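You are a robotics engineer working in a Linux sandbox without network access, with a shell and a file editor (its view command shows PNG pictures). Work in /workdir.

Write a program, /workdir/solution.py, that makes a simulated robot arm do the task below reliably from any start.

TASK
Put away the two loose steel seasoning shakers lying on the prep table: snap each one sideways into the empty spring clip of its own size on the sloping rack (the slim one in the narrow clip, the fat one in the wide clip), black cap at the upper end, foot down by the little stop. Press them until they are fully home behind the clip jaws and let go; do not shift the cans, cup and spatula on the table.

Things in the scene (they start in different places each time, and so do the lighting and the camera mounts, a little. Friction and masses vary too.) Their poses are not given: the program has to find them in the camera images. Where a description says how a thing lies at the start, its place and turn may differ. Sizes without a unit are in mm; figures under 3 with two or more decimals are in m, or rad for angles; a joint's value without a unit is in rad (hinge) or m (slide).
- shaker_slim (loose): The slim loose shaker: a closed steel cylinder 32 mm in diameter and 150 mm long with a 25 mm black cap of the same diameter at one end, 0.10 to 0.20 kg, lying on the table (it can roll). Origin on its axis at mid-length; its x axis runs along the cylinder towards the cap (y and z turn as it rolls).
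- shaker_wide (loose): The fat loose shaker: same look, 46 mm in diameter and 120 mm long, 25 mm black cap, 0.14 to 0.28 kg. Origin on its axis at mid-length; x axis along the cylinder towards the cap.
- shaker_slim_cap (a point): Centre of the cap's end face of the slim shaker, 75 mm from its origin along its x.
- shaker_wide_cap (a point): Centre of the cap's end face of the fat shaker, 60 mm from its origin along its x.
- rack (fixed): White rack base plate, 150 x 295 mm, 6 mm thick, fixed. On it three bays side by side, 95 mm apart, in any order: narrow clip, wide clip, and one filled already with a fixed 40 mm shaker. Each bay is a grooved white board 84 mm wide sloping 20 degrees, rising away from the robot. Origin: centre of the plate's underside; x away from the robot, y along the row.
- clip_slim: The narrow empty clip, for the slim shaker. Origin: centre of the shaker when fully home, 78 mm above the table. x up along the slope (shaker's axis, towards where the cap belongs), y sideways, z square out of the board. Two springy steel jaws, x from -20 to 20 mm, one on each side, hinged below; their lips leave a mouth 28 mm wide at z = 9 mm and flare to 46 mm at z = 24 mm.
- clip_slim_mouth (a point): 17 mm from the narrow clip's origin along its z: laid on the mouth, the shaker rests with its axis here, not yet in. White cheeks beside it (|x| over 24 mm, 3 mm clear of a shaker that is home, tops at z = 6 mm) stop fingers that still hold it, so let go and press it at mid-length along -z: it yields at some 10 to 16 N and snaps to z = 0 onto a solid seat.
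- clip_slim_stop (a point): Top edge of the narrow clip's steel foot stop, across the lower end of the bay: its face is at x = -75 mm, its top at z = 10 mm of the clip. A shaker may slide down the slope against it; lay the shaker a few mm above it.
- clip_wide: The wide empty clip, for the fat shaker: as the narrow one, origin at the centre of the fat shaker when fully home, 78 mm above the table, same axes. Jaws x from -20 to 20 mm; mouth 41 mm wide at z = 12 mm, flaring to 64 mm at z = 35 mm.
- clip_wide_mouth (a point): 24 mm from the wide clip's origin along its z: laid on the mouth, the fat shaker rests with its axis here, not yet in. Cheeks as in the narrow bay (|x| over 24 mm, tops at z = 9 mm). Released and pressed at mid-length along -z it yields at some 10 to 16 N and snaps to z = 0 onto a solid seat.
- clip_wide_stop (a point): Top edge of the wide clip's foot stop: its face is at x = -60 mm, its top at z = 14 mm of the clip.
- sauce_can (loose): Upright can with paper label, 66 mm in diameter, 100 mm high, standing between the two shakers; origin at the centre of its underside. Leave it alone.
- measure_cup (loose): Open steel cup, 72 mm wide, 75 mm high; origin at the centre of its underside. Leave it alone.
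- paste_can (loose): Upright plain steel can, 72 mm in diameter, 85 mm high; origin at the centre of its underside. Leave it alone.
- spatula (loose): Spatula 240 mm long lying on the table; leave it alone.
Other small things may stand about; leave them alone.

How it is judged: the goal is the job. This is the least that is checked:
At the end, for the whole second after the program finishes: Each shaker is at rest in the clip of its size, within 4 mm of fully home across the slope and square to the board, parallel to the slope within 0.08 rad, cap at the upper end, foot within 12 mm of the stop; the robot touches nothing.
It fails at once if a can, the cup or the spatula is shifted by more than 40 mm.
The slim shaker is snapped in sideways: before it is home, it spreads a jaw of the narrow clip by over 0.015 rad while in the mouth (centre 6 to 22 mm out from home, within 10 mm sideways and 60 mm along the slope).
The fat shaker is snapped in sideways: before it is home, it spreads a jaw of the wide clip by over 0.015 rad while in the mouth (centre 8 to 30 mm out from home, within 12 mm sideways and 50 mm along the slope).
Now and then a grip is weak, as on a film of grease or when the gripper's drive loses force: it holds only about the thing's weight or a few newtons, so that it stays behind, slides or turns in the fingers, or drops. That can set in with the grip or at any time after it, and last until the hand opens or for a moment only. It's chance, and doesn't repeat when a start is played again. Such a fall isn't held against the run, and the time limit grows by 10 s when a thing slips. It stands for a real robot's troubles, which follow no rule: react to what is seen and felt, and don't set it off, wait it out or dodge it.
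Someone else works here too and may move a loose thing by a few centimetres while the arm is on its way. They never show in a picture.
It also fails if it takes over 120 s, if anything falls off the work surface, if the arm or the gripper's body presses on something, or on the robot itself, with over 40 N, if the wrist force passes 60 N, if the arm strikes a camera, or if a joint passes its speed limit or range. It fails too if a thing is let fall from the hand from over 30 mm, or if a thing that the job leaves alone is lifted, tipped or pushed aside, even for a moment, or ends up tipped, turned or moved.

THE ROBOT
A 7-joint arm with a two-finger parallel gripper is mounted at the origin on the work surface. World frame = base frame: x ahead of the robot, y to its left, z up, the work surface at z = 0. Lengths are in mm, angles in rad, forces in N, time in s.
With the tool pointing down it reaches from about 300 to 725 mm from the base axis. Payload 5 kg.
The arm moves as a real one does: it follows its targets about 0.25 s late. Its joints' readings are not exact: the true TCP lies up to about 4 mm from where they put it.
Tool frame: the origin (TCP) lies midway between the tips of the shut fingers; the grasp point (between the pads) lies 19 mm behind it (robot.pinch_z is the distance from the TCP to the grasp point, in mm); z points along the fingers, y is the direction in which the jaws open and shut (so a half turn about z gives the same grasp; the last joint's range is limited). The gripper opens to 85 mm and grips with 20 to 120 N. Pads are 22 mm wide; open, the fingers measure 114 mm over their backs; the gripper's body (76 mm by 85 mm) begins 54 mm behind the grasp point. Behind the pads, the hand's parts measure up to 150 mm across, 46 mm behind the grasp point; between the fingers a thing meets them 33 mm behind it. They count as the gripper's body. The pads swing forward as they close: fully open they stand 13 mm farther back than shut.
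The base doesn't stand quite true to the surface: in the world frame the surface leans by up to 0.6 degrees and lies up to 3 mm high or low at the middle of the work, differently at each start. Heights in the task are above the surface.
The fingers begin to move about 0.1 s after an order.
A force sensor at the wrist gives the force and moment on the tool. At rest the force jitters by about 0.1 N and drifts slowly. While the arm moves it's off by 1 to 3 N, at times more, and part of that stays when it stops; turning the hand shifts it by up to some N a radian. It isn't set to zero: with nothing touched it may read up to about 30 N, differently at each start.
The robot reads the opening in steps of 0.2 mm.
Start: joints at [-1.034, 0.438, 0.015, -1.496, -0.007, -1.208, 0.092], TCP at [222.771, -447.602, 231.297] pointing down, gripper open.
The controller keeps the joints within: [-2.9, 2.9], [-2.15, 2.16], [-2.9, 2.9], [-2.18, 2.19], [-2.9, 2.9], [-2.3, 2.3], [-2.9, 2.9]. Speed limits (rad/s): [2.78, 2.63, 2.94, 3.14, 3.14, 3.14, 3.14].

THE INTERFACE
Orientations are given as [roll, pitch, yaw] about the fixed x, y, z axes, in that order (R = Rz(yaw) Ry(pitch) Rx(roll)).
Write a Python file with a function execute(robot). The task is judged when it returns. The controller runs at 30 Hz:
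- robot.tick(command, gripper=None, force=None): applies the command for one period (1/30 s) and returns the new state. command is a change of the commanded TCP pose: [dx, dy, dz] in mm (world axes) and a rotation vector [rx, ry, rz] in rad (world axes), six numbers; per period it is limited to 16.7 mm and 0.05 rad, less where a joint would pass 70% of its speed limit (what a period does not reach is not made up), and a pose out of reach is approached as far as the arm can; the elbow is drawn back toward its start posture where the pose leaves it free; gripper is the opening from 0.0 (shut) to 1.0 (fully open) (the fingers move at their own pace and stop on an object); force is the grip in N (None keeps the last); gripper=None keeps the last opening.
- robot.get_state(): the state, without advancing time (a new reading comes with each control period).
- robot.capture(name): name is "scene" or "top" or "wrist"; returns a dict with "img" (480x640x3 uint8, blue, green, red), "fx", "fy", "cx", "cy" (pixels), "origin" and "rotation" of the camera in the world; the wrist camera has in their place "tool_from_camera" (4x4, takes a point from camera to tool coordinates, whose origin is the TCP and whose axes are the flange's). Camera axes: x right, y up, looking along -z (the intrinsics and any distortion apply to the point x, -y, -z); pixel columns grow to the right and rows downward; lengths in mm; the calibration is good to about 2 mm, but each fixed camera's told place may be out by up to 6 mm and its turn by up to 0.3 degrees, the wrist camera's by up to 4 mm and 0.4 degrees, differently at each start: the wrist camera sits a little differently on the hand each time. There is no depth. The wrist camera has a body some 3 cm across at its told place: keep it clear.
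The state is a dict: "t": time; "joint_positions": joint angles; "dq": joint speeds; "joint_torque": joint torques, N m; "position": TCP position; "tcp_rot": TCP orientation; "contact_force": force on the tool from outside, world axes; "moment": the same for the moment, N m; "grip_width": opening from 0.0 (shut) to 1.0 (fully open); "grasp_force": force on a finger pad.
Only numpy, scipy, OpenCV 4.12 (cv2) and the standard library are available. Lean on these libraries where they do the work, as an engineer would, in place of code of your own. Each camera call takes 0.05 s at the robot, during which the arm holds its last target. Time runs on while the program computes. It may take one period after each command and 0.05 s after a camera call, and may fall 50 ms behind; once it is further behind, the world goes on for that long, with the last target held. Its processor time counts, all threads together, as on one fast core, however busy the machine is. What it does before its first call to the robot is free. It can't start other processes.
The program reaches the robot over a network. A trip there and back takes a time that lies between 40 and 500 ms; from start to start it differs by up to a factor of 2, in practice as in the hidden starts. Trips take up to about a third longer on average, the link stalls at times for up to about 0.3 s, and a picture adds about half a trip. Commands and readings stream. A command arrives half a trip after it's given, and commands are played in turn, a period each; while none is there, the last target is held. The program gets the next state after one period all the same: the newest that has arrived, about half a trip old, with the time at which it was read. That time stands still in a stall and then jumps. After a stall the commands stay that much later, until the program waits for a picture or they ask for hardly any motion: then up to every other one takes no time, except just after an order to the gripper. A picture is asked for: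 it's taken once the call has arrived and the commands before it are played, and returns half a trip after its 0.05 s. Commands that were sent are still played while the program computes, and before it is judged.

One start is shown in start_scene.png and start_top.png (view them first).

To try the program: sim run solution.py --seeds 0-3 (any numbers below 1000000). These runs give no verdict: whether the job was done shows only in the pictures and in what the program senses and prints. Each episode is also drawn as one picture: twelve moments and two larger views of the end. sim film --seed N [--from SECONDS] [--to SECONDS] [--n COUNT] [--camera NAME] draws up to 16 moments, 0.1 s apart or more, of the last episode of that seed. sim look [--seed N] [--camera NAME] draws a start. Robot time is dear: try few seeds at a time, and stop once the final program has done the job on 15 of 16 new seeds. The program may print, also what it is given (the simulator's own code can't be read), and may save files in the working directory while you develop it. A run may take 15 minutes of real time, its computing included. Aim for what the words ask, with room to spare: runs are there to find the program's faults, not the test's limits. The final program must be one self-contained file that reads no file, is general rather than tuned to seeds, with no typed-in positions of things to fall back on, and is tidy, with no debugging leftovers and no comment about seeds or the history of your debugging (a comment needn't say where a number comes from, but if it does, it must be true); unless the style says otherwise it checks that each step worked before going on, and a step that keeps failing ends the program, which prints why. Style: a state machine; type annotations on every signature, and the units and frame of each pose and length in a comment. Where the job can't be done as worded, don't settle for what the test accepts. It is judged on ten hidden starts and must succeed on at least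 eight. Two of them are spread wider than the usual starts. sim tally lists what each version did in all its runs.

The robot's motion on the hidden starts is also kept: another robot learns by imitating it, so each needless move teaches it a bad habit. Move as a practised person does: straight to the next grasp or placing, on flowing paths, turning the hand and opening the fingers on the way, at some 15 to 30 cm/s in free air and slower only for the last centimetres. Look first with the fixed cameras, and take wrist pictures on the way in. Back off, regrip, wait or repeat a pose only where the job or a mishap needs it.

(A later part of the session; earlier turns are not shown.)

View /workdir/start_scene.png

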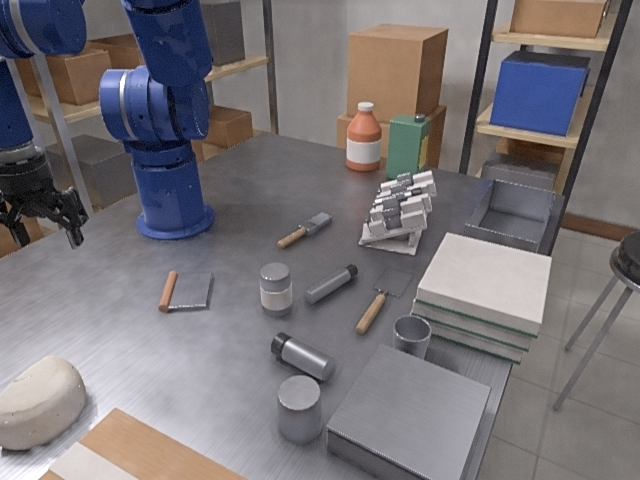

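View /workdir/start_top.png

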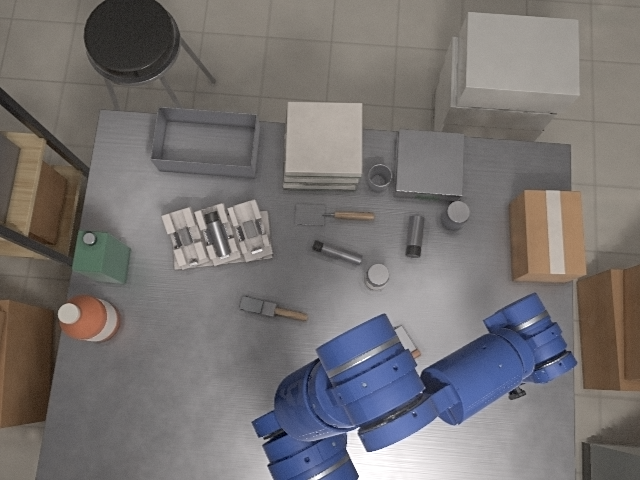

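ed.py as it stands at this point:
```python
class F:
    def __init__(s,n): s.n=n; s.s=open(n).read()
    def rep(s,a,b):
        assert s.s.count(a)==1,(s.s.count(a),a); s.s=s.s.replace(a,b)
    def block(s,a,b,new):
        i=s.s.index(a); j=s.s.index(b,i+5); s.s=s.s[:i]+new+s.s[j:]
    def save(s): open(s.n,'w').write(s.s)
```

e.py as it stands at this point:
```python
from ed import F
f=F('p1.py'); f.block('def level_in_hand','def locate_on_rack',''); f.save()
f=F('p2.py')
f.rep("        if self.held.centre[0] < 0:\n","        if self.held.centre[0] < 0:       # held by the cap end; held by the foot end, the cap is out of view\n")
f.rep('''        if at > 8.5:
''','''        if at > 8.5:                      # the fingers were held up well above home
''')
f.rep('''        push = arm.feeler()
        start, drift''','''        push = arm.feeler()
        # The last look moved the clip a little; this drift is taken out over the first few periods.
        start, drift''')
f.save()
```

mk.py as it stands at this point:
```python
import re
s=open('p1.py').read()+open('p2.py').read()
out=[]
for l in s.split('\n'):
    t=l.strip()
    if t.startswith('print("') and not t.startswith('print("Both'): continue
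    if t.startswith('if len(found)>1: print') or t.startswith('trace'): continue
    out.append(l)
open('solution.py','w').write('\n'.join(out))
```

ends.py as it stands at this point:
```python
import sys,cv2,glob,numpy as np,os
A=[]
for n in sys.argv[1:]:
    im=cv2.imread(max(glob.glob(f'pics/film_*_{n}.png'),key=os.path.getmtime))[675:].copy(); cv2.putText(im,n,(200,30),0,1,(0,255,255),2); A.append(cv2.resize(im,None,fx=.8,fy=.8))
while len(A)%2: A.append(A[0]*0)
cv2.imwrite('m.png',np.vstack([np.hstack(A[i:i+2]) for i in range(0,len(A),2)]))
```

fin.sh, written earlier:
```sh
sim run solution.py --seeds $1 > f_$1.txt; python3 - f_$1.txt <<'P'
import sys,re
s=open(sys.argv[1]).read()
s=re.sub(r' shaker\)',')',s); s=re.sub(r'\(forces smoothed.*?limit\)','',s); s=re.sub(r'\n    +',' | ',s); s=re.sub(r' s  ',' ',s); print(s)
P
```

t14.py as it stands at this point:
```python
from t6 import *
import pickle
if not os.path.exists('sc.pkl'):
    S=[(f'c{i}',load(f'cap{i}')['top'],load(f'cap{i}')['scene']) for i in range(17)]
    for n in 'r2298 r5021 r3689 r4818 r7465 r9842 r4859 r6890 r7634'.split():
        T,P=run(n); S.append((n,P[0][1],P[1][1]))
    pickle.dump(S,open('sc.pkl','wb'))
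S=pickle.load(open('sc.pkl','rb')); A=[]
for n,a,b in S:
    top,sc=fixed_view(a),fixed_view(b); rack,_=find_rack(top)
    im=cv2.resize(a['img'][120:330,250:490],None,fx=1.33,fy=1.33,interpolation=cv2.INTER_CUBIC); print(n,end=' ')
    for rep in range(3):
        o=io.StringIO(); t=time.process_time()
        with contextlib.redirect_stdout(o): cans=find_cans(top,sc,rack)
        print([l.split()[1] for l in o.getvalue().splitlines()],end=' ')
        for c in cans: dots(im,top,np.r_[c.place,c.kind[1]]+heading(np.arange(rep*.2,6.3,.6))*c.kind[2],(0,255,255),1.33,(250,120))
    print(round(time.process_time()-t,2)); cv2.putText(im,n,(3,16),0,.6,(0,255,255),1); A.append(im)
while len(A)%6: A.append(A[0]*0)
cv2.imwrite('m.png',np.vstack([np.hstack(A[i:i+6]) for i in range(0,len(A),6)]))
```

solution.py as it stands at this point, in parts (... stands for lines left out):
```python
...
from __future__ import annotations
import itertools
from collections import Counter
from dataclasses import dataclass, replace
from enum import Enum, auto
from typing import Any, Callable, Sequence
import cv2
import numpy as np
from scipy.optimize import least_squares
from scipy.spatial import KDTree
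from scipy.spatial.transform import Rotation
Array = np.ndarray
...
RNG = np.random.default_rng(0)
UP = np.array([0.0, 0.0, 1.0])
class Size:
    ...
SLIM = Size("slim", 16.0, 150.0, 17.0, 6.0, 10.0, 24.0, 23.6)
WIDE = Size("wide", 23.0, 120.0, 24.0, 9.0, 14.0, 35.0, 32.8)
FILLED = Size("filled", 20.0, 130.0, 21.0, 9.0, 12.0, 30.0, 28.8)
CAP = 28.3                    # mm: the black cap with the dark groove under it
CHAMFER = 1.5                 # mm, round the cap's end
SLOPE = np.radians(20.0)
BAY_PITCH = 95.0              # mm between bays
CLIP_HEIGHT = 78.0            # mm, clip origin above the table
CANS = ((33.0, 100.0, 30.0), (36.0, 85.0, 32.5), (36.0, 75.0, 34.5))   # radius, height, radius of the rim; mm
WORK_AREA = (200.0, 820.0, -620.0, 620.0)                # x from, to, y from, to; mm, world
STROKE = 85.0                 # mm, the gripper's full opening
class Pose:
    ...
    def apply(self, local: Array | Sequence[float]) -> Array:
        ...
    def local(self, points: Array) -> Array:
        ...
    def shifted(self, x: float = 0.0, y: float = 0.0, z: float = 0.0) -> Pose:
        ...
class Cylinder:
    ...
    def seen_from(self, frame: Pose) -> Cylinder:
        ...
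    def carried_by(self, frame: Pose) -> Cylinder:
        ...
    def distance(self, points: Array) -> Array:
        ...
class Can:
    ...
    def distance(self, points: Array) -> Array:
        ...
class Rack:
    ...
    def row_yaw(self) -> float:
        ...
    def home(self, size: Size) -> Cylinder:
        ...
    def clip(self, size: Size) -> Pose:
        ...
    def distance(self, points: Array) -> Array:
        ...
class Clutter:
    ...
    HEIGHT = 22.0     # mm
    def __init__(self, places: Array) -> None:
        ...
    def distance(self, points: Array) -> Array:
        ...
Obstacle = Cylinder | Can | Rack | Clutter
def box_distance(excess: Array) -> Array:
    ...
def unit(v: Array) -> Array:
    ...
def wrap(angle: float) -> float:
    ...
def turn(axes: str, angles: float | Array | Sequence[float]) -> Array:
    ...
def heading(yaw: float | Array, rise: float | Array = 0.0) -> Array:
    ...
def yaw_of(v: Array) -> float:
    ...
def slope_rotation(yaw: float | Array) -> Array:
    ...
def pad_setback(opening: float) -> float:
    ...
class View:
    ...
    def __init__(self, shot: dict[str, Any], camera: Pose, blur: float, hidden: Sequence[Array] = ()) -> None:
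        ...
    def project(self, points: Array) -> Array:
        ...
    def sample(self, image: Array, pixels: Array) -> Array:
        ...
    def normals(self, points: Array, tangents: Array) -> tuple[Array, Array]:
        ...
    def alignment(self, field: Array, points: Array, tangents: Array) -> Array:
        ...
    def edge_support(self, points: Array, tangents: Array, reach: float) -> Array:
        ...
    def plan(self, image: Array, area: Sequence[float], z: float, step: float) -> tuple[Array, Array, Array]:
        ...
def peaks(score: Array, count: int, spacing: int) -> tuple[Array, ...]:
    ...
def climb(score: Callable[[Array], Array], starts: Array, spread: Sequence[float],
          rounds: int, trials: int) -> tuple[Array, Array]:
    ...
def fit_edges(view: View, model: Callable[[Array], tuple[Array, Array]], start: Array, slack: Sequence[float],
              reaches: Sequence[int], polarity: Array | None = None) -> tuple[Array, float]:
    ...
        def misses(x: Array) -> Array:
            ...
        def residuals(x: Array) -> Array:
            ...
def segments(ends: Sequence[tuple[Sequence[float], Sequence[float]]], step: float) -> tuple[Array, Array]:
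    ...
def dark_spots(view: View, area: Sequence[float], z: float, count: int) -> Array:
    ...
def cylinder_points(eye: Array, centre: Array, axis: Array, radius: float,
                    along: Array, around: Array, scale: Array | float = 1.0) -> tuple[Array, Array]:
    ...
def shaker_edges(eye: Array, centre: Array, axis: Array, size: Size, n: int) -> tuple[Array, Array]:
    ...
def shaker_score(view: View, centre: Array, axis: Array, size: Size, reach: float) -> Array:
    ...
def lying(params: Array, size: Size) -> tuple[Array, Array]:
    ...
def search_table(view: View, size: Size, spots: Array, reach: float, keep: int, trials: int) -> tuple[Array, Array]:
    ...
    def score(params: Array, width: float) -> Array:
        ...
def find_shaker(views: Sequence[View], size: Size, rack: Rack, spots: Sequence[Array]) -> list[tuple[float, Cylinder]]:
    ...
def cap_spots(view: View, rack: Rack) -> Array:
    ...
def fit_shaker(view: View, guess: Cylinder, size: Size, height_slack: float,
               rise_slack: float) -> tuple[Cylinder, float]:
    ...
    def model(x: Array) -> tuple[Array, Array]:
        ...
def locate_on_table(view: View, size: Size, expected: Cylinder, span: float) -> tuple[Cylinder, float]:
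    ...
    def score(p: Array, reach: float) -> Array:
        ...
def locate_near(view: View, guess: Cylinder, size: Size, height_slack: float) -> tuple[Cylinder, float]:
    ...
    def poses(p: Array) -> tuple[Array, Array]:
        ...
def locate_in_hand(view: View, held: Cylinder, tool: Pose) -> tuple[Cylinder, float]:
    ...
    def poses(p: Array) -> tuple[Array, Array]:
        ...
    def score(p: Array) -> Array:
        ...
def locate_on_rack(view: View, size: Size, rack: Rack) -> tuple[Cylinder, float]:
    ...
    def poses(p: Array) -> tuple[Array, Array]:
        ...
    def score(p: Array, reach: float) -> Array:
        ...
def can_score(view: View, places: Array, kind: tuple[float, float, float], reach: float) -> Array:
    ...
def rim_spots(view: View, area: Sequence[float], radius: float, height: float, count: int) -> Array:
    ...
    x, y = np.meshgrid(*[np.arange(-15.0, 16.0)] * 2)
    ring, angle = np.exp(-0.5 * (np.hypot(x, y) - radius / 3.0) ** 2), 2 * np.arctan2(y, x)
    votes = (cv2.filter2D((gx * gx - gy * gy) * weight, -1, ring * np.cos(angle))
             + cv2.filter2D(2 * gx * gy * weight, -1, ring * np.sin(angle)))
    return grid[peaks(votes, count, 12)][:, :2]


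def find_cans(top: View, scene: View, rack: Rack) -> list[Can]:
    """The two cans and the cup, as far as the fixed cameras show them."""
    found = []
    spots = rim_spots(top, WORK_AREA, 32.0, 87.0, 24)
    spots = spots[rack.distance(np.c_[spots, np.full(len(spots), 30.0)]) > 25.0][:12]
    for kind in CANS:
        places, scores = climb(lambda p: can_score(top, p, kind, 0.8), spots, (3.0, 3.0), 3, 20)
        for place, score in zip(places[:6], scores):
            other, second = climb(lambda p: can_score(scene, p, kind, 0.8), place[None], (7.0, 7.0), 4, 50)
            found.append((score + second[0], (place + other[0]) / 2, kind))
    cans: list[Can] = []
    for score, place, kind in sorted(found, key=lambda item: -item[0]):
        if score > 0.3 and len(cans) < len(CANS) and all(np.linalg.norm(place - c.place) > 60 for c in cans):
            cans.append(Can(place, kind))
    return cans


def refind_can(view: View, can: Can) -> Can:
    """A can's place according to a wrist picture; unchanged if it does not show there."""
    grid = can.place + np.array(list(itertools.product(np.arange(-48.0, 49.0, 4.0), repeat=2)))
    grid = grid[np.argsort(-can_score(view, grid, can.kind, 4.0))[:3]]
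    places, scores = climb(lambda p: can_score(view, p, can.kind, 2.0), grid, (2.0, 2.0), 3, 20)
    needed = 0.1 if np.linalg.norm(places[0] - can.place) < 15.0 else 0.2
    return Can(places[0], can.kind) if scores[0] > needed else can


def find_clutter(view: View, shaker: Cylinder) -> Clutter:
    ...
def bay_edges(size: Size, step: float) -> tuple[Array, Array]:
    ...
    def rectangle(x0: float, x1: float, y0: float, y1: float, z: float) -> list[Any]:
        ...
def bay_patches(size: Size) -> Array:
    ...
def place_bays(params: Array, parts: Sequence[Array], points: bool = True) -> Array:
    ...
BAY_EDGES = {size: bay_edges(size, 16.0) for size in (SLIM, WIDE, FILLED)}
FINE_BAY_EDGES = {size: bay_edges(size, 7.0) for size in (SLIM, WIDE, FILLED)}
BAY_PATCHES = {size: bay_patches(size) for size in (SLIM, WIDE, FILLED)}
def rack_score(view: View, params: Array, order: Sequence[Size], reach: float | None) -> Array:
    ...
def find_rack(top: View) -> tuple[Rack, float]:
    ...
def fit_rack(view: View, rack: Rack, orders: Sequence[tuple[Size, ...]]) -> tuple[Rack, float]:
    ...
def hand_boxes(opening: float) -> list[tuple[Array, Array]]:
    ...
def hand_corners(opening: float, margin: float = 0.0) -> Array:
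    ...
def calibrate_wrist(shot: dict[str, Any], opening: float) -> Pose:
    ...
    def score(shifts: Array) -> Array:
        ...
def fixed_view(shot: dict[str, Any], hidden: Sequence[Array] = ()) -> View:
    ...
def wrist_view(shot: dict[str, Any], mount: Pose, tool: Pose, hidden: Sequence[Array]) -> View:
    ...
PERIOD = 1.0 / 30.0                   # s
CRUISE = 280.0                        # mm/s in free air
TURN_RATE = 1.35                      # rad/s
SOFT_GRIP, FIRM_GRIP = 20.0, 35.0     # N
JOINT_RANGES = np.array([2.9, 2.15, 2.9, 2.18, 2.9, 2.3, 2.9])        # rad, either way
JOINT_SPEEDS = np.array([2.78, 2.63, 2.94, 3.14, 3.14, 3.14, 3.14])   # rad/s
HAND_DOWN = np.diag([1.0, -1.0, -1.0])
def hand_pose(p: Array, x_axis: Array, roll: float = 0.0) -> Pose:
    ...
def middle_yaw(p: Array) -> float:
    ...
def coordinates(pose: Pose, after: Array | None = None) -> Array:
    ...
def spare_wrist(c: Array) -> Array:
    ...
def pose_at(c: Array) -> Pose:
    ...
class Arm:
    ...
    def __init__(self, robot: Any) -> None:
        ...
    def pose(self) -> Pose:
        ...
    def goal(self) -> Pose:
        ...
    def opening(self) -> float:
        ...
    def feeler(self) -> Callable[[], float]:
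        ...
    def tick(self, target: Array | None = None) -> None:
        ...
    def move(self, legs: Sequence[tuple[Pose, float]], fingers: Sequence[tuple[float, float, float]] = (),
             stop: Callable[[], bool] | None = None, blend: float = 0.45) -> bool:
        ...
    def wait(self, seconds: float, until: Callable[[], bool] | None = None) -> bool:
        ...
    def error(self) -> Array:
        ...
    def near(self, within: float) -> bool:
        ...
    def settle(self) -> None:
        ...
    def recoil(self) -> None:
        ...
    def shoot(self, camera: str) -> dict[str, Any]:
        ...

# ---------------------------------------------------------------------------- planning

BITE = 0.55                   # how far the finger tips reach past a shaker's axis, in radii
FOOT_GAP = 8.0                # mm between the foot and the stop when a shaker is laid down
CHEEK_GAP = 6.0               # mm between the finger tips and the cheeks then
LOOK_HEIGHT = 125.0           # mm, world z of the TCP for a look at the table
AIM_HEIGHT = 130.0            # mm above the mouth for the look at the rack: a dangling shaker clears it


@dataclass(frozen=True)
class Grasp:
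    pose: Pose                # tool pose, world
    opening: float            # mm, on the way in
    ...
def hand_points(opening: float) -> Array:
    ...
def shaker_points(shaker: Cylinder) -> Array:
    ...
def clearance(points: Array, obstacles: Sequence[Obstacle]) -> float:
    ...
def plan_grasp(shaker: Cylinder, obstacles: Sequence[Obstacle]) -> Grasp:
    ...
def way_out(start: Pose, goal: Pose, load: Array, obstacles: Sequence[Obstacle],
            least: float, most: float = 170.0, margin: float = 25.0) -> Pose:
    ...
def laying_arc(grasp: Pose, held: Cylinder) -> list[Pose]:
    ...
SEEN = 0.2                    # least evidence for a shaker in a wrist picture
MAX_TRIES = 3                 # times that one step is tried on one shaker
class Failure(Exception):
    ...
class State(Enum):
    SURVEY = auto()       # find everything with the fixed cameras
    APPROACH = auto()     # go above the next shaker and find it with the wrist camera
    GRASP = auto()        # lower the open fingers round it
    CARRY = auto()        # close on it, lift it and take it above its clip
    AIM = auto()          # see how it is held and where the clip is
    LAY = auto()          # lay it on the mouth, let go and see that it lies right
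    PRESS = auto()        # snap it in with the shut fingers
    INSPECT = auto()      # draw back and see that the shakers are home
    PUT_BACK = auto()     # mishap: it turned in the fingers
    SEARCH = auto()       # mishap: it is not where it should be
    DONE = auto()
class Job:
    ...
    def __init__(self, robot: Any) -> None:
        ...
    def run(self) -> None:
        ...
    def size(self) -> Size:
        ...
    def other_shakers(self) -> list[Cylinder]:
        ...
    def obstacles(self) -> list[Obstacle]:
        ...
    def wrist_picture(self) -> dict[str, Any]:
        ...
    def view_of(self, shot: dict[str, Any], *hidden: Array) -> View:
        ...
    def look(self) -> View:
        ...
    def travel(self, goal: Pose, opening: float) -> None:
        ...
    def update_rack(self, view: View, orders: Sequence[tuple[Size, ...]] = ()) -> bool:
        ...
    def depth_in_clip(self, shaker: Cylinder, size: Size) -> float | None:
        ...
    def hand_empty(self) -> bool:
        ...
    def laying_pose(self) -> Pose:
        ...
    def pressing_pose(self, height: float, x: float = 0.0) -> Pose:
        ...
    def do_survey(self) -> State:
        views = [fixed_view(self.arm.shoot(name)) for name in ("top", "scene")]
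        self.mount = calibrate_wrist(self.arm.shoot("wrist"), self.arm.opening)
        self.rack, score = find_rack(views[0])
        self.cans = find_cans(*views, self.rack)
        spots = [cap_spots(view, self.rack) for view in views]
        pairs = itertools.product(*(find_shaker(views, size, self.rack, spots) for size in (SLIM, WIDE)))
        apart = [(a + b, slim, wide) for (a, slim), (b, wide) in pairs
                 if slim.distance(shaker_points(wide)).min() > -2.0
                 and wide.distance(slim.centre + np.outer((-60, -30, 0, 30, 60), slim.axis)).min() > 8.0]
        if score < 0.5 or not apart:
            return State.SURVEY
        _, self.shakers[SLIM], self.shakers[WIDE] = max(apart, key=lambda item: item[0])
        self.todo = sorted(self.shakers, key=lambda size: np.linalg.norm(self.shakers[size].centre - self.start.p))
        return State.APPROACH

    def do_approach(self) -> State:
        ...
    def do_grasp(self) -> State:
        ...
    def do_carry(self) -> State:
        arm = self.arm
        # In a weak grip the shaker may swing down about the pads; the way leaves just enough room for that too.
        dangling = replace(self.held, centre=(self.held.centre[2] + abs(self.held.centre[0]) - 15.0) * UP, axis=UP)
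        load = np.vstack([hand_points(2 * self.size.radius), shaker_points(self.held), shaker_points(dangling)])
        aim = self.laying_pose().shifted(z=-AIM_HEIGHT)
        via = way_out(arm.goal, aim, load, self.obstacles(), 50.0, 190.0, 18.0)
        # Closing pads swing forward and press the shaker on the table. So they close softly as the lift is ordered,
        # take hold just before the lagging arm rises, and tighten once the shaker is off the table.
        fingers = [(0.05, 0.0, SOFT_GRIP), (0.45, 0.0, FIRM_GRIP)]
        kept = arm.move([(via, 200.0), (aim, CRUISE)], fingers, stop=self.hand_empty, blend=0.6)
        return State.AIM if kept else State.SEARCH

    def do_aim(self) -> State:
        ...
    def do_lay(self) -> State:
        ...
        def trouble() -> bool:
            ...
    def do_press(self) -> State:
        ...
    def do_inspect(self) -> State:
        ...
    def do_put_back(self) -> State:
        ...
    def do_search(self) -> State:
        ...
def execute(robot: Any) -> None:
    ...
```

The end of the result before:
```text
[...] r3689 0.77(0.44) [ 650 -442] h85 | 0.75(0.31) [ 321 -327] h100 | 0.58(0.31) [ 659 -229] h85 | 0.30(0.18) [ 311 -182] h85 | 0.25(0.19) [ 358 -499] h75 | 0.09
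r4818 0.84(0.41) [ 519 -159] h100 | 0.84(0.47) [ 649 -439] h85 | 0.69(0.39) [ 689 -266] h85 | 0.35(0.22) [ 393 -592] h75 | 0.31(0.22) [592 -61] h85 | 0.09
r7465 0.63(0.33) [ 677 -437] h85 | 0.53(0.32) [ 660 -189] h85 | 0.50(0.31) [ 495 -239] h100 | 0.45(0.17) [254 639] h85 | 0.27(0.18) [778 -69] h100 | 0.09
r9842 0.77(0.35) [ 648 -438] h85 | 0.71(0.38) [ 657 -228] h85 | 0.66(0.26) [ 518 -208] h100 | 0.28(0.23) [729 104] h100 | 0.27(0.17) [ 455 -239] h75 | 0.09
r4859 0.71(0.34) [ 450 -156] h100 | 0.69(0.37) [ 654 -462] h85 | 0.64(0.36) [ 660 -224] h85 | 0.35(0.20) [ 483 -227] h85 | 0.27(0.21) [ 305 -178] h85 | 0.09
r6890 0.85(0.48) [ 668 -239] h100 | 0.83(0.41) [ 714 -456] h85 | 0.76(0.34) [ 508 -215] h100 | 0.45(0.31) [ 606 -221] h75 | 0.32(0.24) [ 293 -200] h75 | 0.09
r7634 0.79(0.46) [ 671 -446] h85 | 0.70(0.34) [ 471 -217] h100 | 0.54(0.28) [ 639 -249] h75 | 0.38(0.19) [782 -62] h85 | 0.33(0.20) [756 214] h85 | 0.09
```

```bash
cd /workdir && cat > e.py <<'E'
from ed import F
f=F('p1.py')
f.block("def find_cans","def refind_can",'''def find_cans(top: View, scene: View, rack: Rack, shakers: Sequence[Cylinder]) -> list[Can]:
    """The two cans and the cup; where one of them shows only faintly, also whatever else might be it."""
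    found = []
    spots = rim_spots(top, WORK_AREA, 32.0, 87.0, 24)
    spots = spots[rack.distance(np.c_[spots, np.full(len(spots), 30.0)]) > 25.0][:12]
    shifts = np.array(list(itertools.product(np.arange(-14.0, 14.1, 2.0), repeat=2)))
    for kind in CANS:
        starts = np.array([spot + shifts[can_score(top, spot + shifts, kind, 0.8).argmax()] for spot in spots])
        places, scores = climb(lambda p: can_score(top, p, kind, 0.8), starts, (1.0, 1.0), 2, 12)
        for place, score in zip(places[:8], scores):
            other, second = climb(lambda p: can_score(scene, p, kind, 0.8), place[None], (7.0, 7.0), 4, 50)
            found.append((score + second[0], Can((place + other[0]) / 2, kind)))
    taken = np.vstack([s.centre + np.outer((-0.4, 0.0, 0.4), s.axis) * s.length for s in shakers])
    kept: list[tuple[float, Can]] = []
    for score, can in sorted(found, key=lambda item: -item[0]):
        if len(kept) >= len(CANS) and score < kept[len(CANS) - 1][0] - 0.1:
            break
        if can.distance(taken).min() > 6.0 and all(np.linalg.norm(can.place - c.place) > 60.0 for _, c in kept):
            kept.append((score, can))
            print("can", round(score,2), can.place, can.kind)
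    return [can for _, can in kept]


''')
f.save()
f=F('p2.py')
f.rep("        self.cans = find_cans(*views, self.rack)\n","")
f.rep("        self.todo = sorted(self.shakers","        self.cans = find_cans(*views, self.rack, list(self.shakers.values()))\n        self.todo = sorted(self.shakers")
f.rep("AIM_HEIGHT = 130.0 ","CARRY_HEIGHT = 140.0          # mm, least world z of the TCP for a carry: a level shaker clears any can, seen or not\nAIM_HEIGHT = 130.0 ")
f.rep("self.obstacles(), 50.0, 190.0, 18.0)","self.obstacles(), max(CARRY_HEIGHT - arm.goal.p[2], 50.0), 200.0, 18.0)")
f.save()
E
python3 e.py; python3 mk.py; awk 'length>120{print FILENAME":"FNR": "length}' solution.py; python3 - <<'E'
s=open('/workdir/t14.py').read()
s=s.replace("rack,_=find_rack(top)\n","rack,_=find_rack(top); sp=[cap_spots(v,rack) for v in (top,sc)]; sh=[find_shaker((top,sc),z,rack,sp)[0][1] for z in (SLIM,WIDE)]\n").replace("find_cans(top,sc,rack)","find_cans(top,sc,rack,sh)")
open('/workdir/t14.py','w').write(s)
E
OMP_NUM_THREADS=1 python3 t14.py
```

View /workdir/m.png

```text
c0 ['0.86', '0.79', '0.7'] ['0.86', '0.79', '0.7'] ['0.86', '0.79', '0.7'] 0.1
c1 ['0.73', '0.71', '0.63'] ['0.74', '0.71', '0.63'] ['0.74', '0.71', '0.63'] 0.1
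c2 ['0.8', '0.79', '0.53'] ['0.8', '0.79', '0.52'] ['0.8', '0.8', '0.53'] 0.1
c3 ['0.75', '0.75', '0.7'] ['0.75', '0.75', '0.7'] ['0.75', '0.75', '0.7'] 0.1
c4 ['0.81', '0.79', '0.51'] ['0.81', '0.79', '0.51'] ['0.81', '0.8', '0.44'] 0.1
c5 ['0.79', '0.71', '0.47'] ['0.79', '0.71', '0.47'] ['0.79', '0.71', '0.47'] 0.1
c6 ['0.92', '0.74', '0.65'] ['0.92', '0.74', '0.65'] ['0.92', '0.74', '0.65'] 0.1
c7 ['0.83', '0.79', '0.66'] ['0.82', '0.79', '0.66'] ['0.83', '0.79', '0.66'] 0.1
c8 ['0.67', '0.58', '0.43'] ['0.67', '0.58', '0.42'] ['0.67', '0.58', '0.43'] 0.1
c9 ['0.82', '0.67', '0.67'] ['0.82', '0.67', '0.67'] ['0.82', '0.67', '0.67'] 0.1
c10 ['0.48', '0.46', '0.44'] ['0.48', '0.46', '0.44'] ['0.48', '0.46', '0.44'] 0.1
c11 ['0.85', '0.82', '0.63'] ['0.85', '0.82', '0.63'] ['0.85', '0.82', '0.63'] 0.1
c12 ['0.75', '0.68', '0.59'] ['0.74', '0.69', '0.59'] ['0.74', '0.68', '0.59'] 0.1
c13 ['0.83', '0.7', '0.66'] ['0.83', '0.7', '0.66'] ['0.84', '0.7', '0.66'] 0.1
c14 ['0.55', '0.55', '0.53'] ['0.55', '0.55', '0.53'] ['0.55', '0.54', '0.53'] 0.1
c15 ['0.79', '0.67', '0.48'] ['0.79', '0.67', '0.48'] ['0.79', '0.67', '0.48'] 0.1
c16 ['0.75', '0.65', '0.34', '0.33', '0.3'] ['0.75', '0.72', '0.34', '0.33', '0.3'] ['0.75', '0.72', '0.34', '0.33', '0.27'] 0.1
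r2298 ['0.86', '0.7', '0.7'] ['0.86', '0.7', '0.7'] ['0.86', '0.7', '0.69'] 0.1
r5021 ['0.92', '0.78', '0.52'] ['0.92', '0.78', '0.6'] ['0.92', '0.78', '0.52'] 0.11
r3689 ['0.77', '0.75', '0.58'] ['0.76', '0.75', '0.59'] ['0.77', '0.75', '0.58'] 0.1
r4818 ['0.85', '0.84', '0.7'] ['0.85', '0.84', '0.69'] ['0.85', '0.84', '0.64'] 0.11
r7465 ['0.63', '0.53', '0.5', '0.45'] ['0.63', '0.53', '0.5', '0.45'] ['0.63', '0.53', '0.5', '0.45'] 0.11
r9842 ['0.77', '0.71', '0.66'] ['0.77', '0.71', '0.65'] ['0.77', '0.71', '0.66'] 0.11
r4859 ['0.71', '0.69', '0.64'] ['0.71', '0.68', '0.64'] ['0.75', '0.71', '0.69'] 0.1
r6890 ['0.85', '0.83', '0.77'] ['0.85', '0.83', '0.77'] ['0.84', '0.82', '0.76'] 0.1
r7634 ['0.79', '0.7', '0.54'] ['0.78', '0.55', '0.54'] ['0.7', '0.63', '0.54'] 0.1
```

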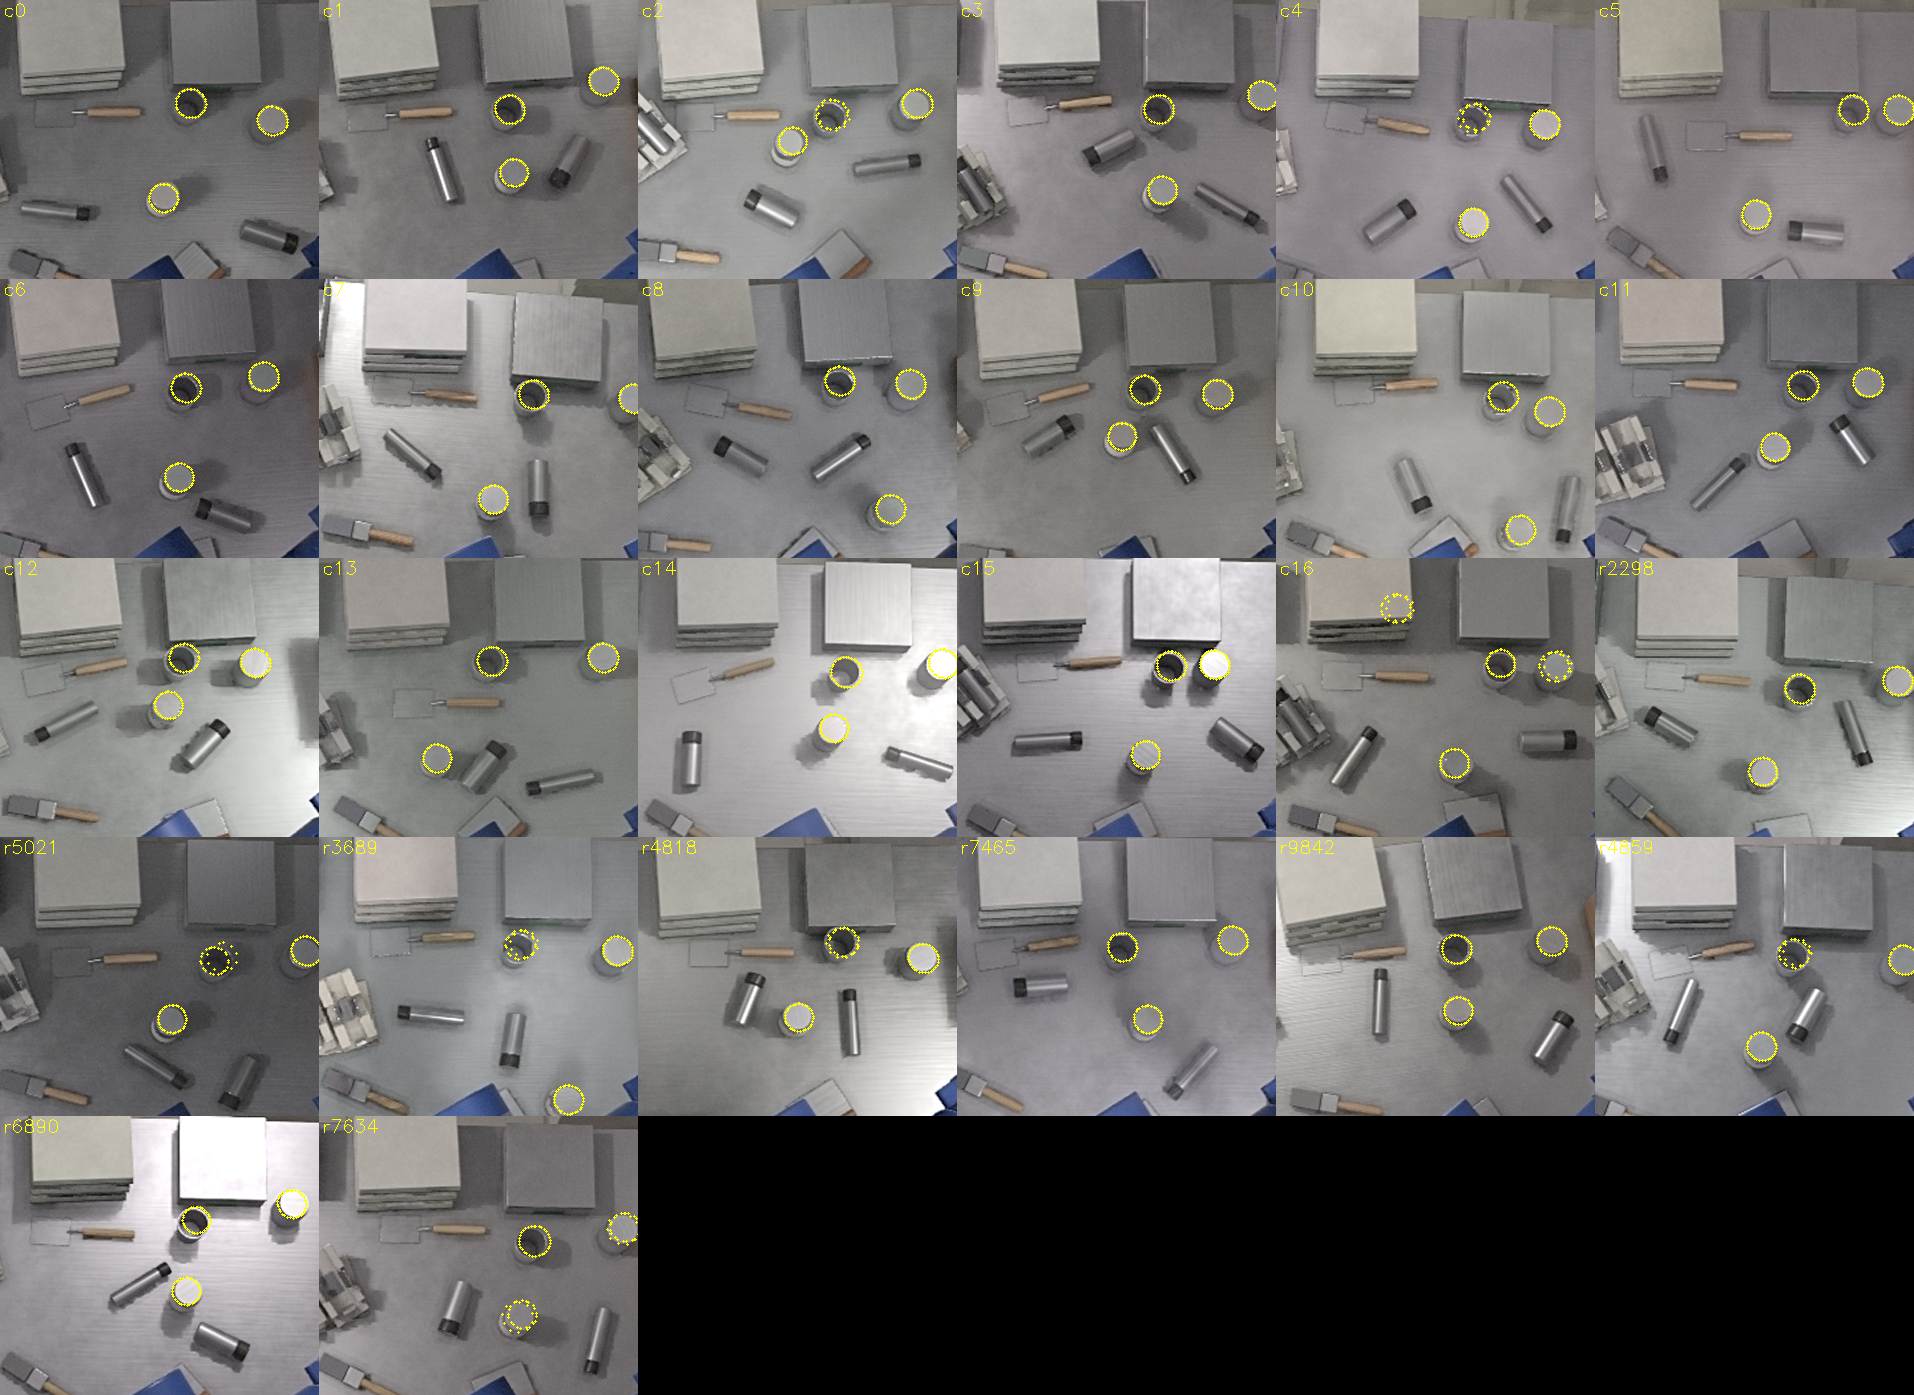

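```bash
cd /workdir && bash fin.sh 114 | grep -v drawn; sim tally | tail -1; bash fin.sh 200-205 | grep -v drawn; sim tally | tail -1; python3 ends.py 200 201 202 203 204 205
```

View /workdir/m.png

```text
seed 114: ran (35.25 s, 1.67 s of it while the program computed)
  peaks : {'wrist_N': 16.63, 'joint_speed': 0.27}
  printed: | 0.0 survey | 1.2 approach (wide) | 4.4 grasp (wide) | 6.2 carry (wide) | 10.3 aim (wide) | 11.3 lay (wide) | 15.2 press (wide) | pressed with up to 11 N | 17.1 approach (slim) | 20.1 grasp (slim) | 21.9 carry (slim) | 24.3 aim (slim) | 25.4 lay (slim) | 29.8 press (slim) | pressed with up to 9 N | 31.7 inspect | Both shakers are home.
1 run

version 19, solution.py as it stands: 1 runs, on seeds 114; peak wrist force 17 N, highest fall 2 mm, largest shift of a thing to be left alone 0 mm
seed 200: ran (35.67 s, 1.72 s of it while the program computed)
  peaks : {'wrist_N': 13.6, 'joint_speed': 0.44}
  printed: | 0.0 survey | 0.9 approach (slim) | 4.1 grasp (slim) | 6.0 carry (slim) | 9.7 aim (slim) | 10.5 lay (slim) | 14.2 press (slim) | pressed with up to 5 N | 16.0 approach (wide) | 20.3 grasp (wide) | 22.0 carry (wide) | 25.8 aim (wide) | 26.8 lay (wide) | 30.5 press (wide) | pressed with up to 10 N | 32.2 inspect | Both shakers are home.
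seed 201: ran (39.79 s, 1.65 s of it while the program computed)
  peaks : {'wrist_N': 17.63, 'joint_speed': 0.31}
  printed: | 0.0 survey | 1.3 approach (slim) | 5.6 grasp (slim) | 7.4 carry (slim) | 11.4 aim (slim) | 12.5 lay (slim) | 16.5 press (slim) | pressed with up to 2 N | 18.4 inspect (wide) | 20.4 approach (wide) | 24.5 grasp (wide) | 26.3 carry (wide) | 29.1 aim (wide) | 30.2 lay (wide) | 34.3 press (wide) | pressed with up to 10 N | 36.0 inspect | Both shakers are home.
seed 202: ran (35.92 s, 1.6 s of it while the program computed)
  peaks : {'wrist_N': 14.4, 'joint_speed': 0.57}
  printed: | 0.0 survey | 1.1 approach (slim) | 4.4 grasp (slim) | 6.2 carry (slim) | 8.9 aim (slim) | 9.8 lay (slim) | 13.6 press (slim) | pressed with up to 10 N | 15.4 approach (wide) | 19.6 grasp (wide) | 21.3 carry (wide) | 25.4 aim (wide) | 26.8 lay (wide) | 30.6 press (wide) | pressed with up to 10 N | 32.4 inspect | Both shakers are home.
seed 203: ran (37.03 s, 1.74 s of it while the program computed)
  peaks : {'wrist_N': 15.44, 'joint_speed': 0.31}; upsets: ['shaker_slim was moved 23 mm at 3.3 s']
  printed: | 0.0 survey | 1.0 approach (slim) | 4.8 grasp (slim) | 6.6 carry (slim) | 10.6 aim (slim) | 11.7 lay (slim) | 15.8 press (slim) | pressed with up to 7 N | 17.8 approach (wide) | 21.6 grasp (wide) | 23.4 carry (wide) | 26.6 aim (wide) | 27.8 lay (wide) | 31.7 press (wide) | pressed with up to 10 N | 33.5 inspect | Both shakers are home.
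seed 204: ran (36.18 s, 1.57 s of it while the program computed)
  peaks : {'wrist_N': 8.27, 'joint_speed': 0.52}
  printed: | 0.0 survey | 1.0 approach (wide) | 5.3 grasp (wide) | 7.0 carry (wide) | 11.4 aim (wide) | 12.4 lay (wide) | 16.1 press (wide) | pressed with up to 11 N | 17.8 approach (slim) | 21.8 grasp (slim) | 23.4 carry (slim) | 26.2 aim (slim) | 27.4 lay (slim) | 31.0 press (slim) | pressed with up to 10 N | 32.6 inspect | Both shakers are home.
seed 205: ran (39.7 s, 1.66 s of it while the program computed)
  peaks : {'wrist_N': 13.19, 'joint_speed': 0.37}; upsets: ['shaker_slim was moved 21 mm at 3.3 s']
  printed: | 0.0 survey | 1.5 approach (slim) | 5.0 grasp (slim) | 7.0 carry (slim) | 11.0 aim (slim) | 12.3 lay (slim) | 16.7 press (slim) | pressed with up to 9 N | 18.6 approach (wide) | 22.3 grasp (wide) | 24.4 carry (wide) | 27.6 aim (wide) | 29.1 lay (wide) | 33.4 press (wide) | pressed with up to 11 N | 35.6 inspect | Both shakers are home.
6 run

version 19, solution.py as it stands: 7 runs, on seeds 114,200-205; peak wrist force 18 N, highest fall 3 mm, largest shift of a thing to be left alone 0 mm
```

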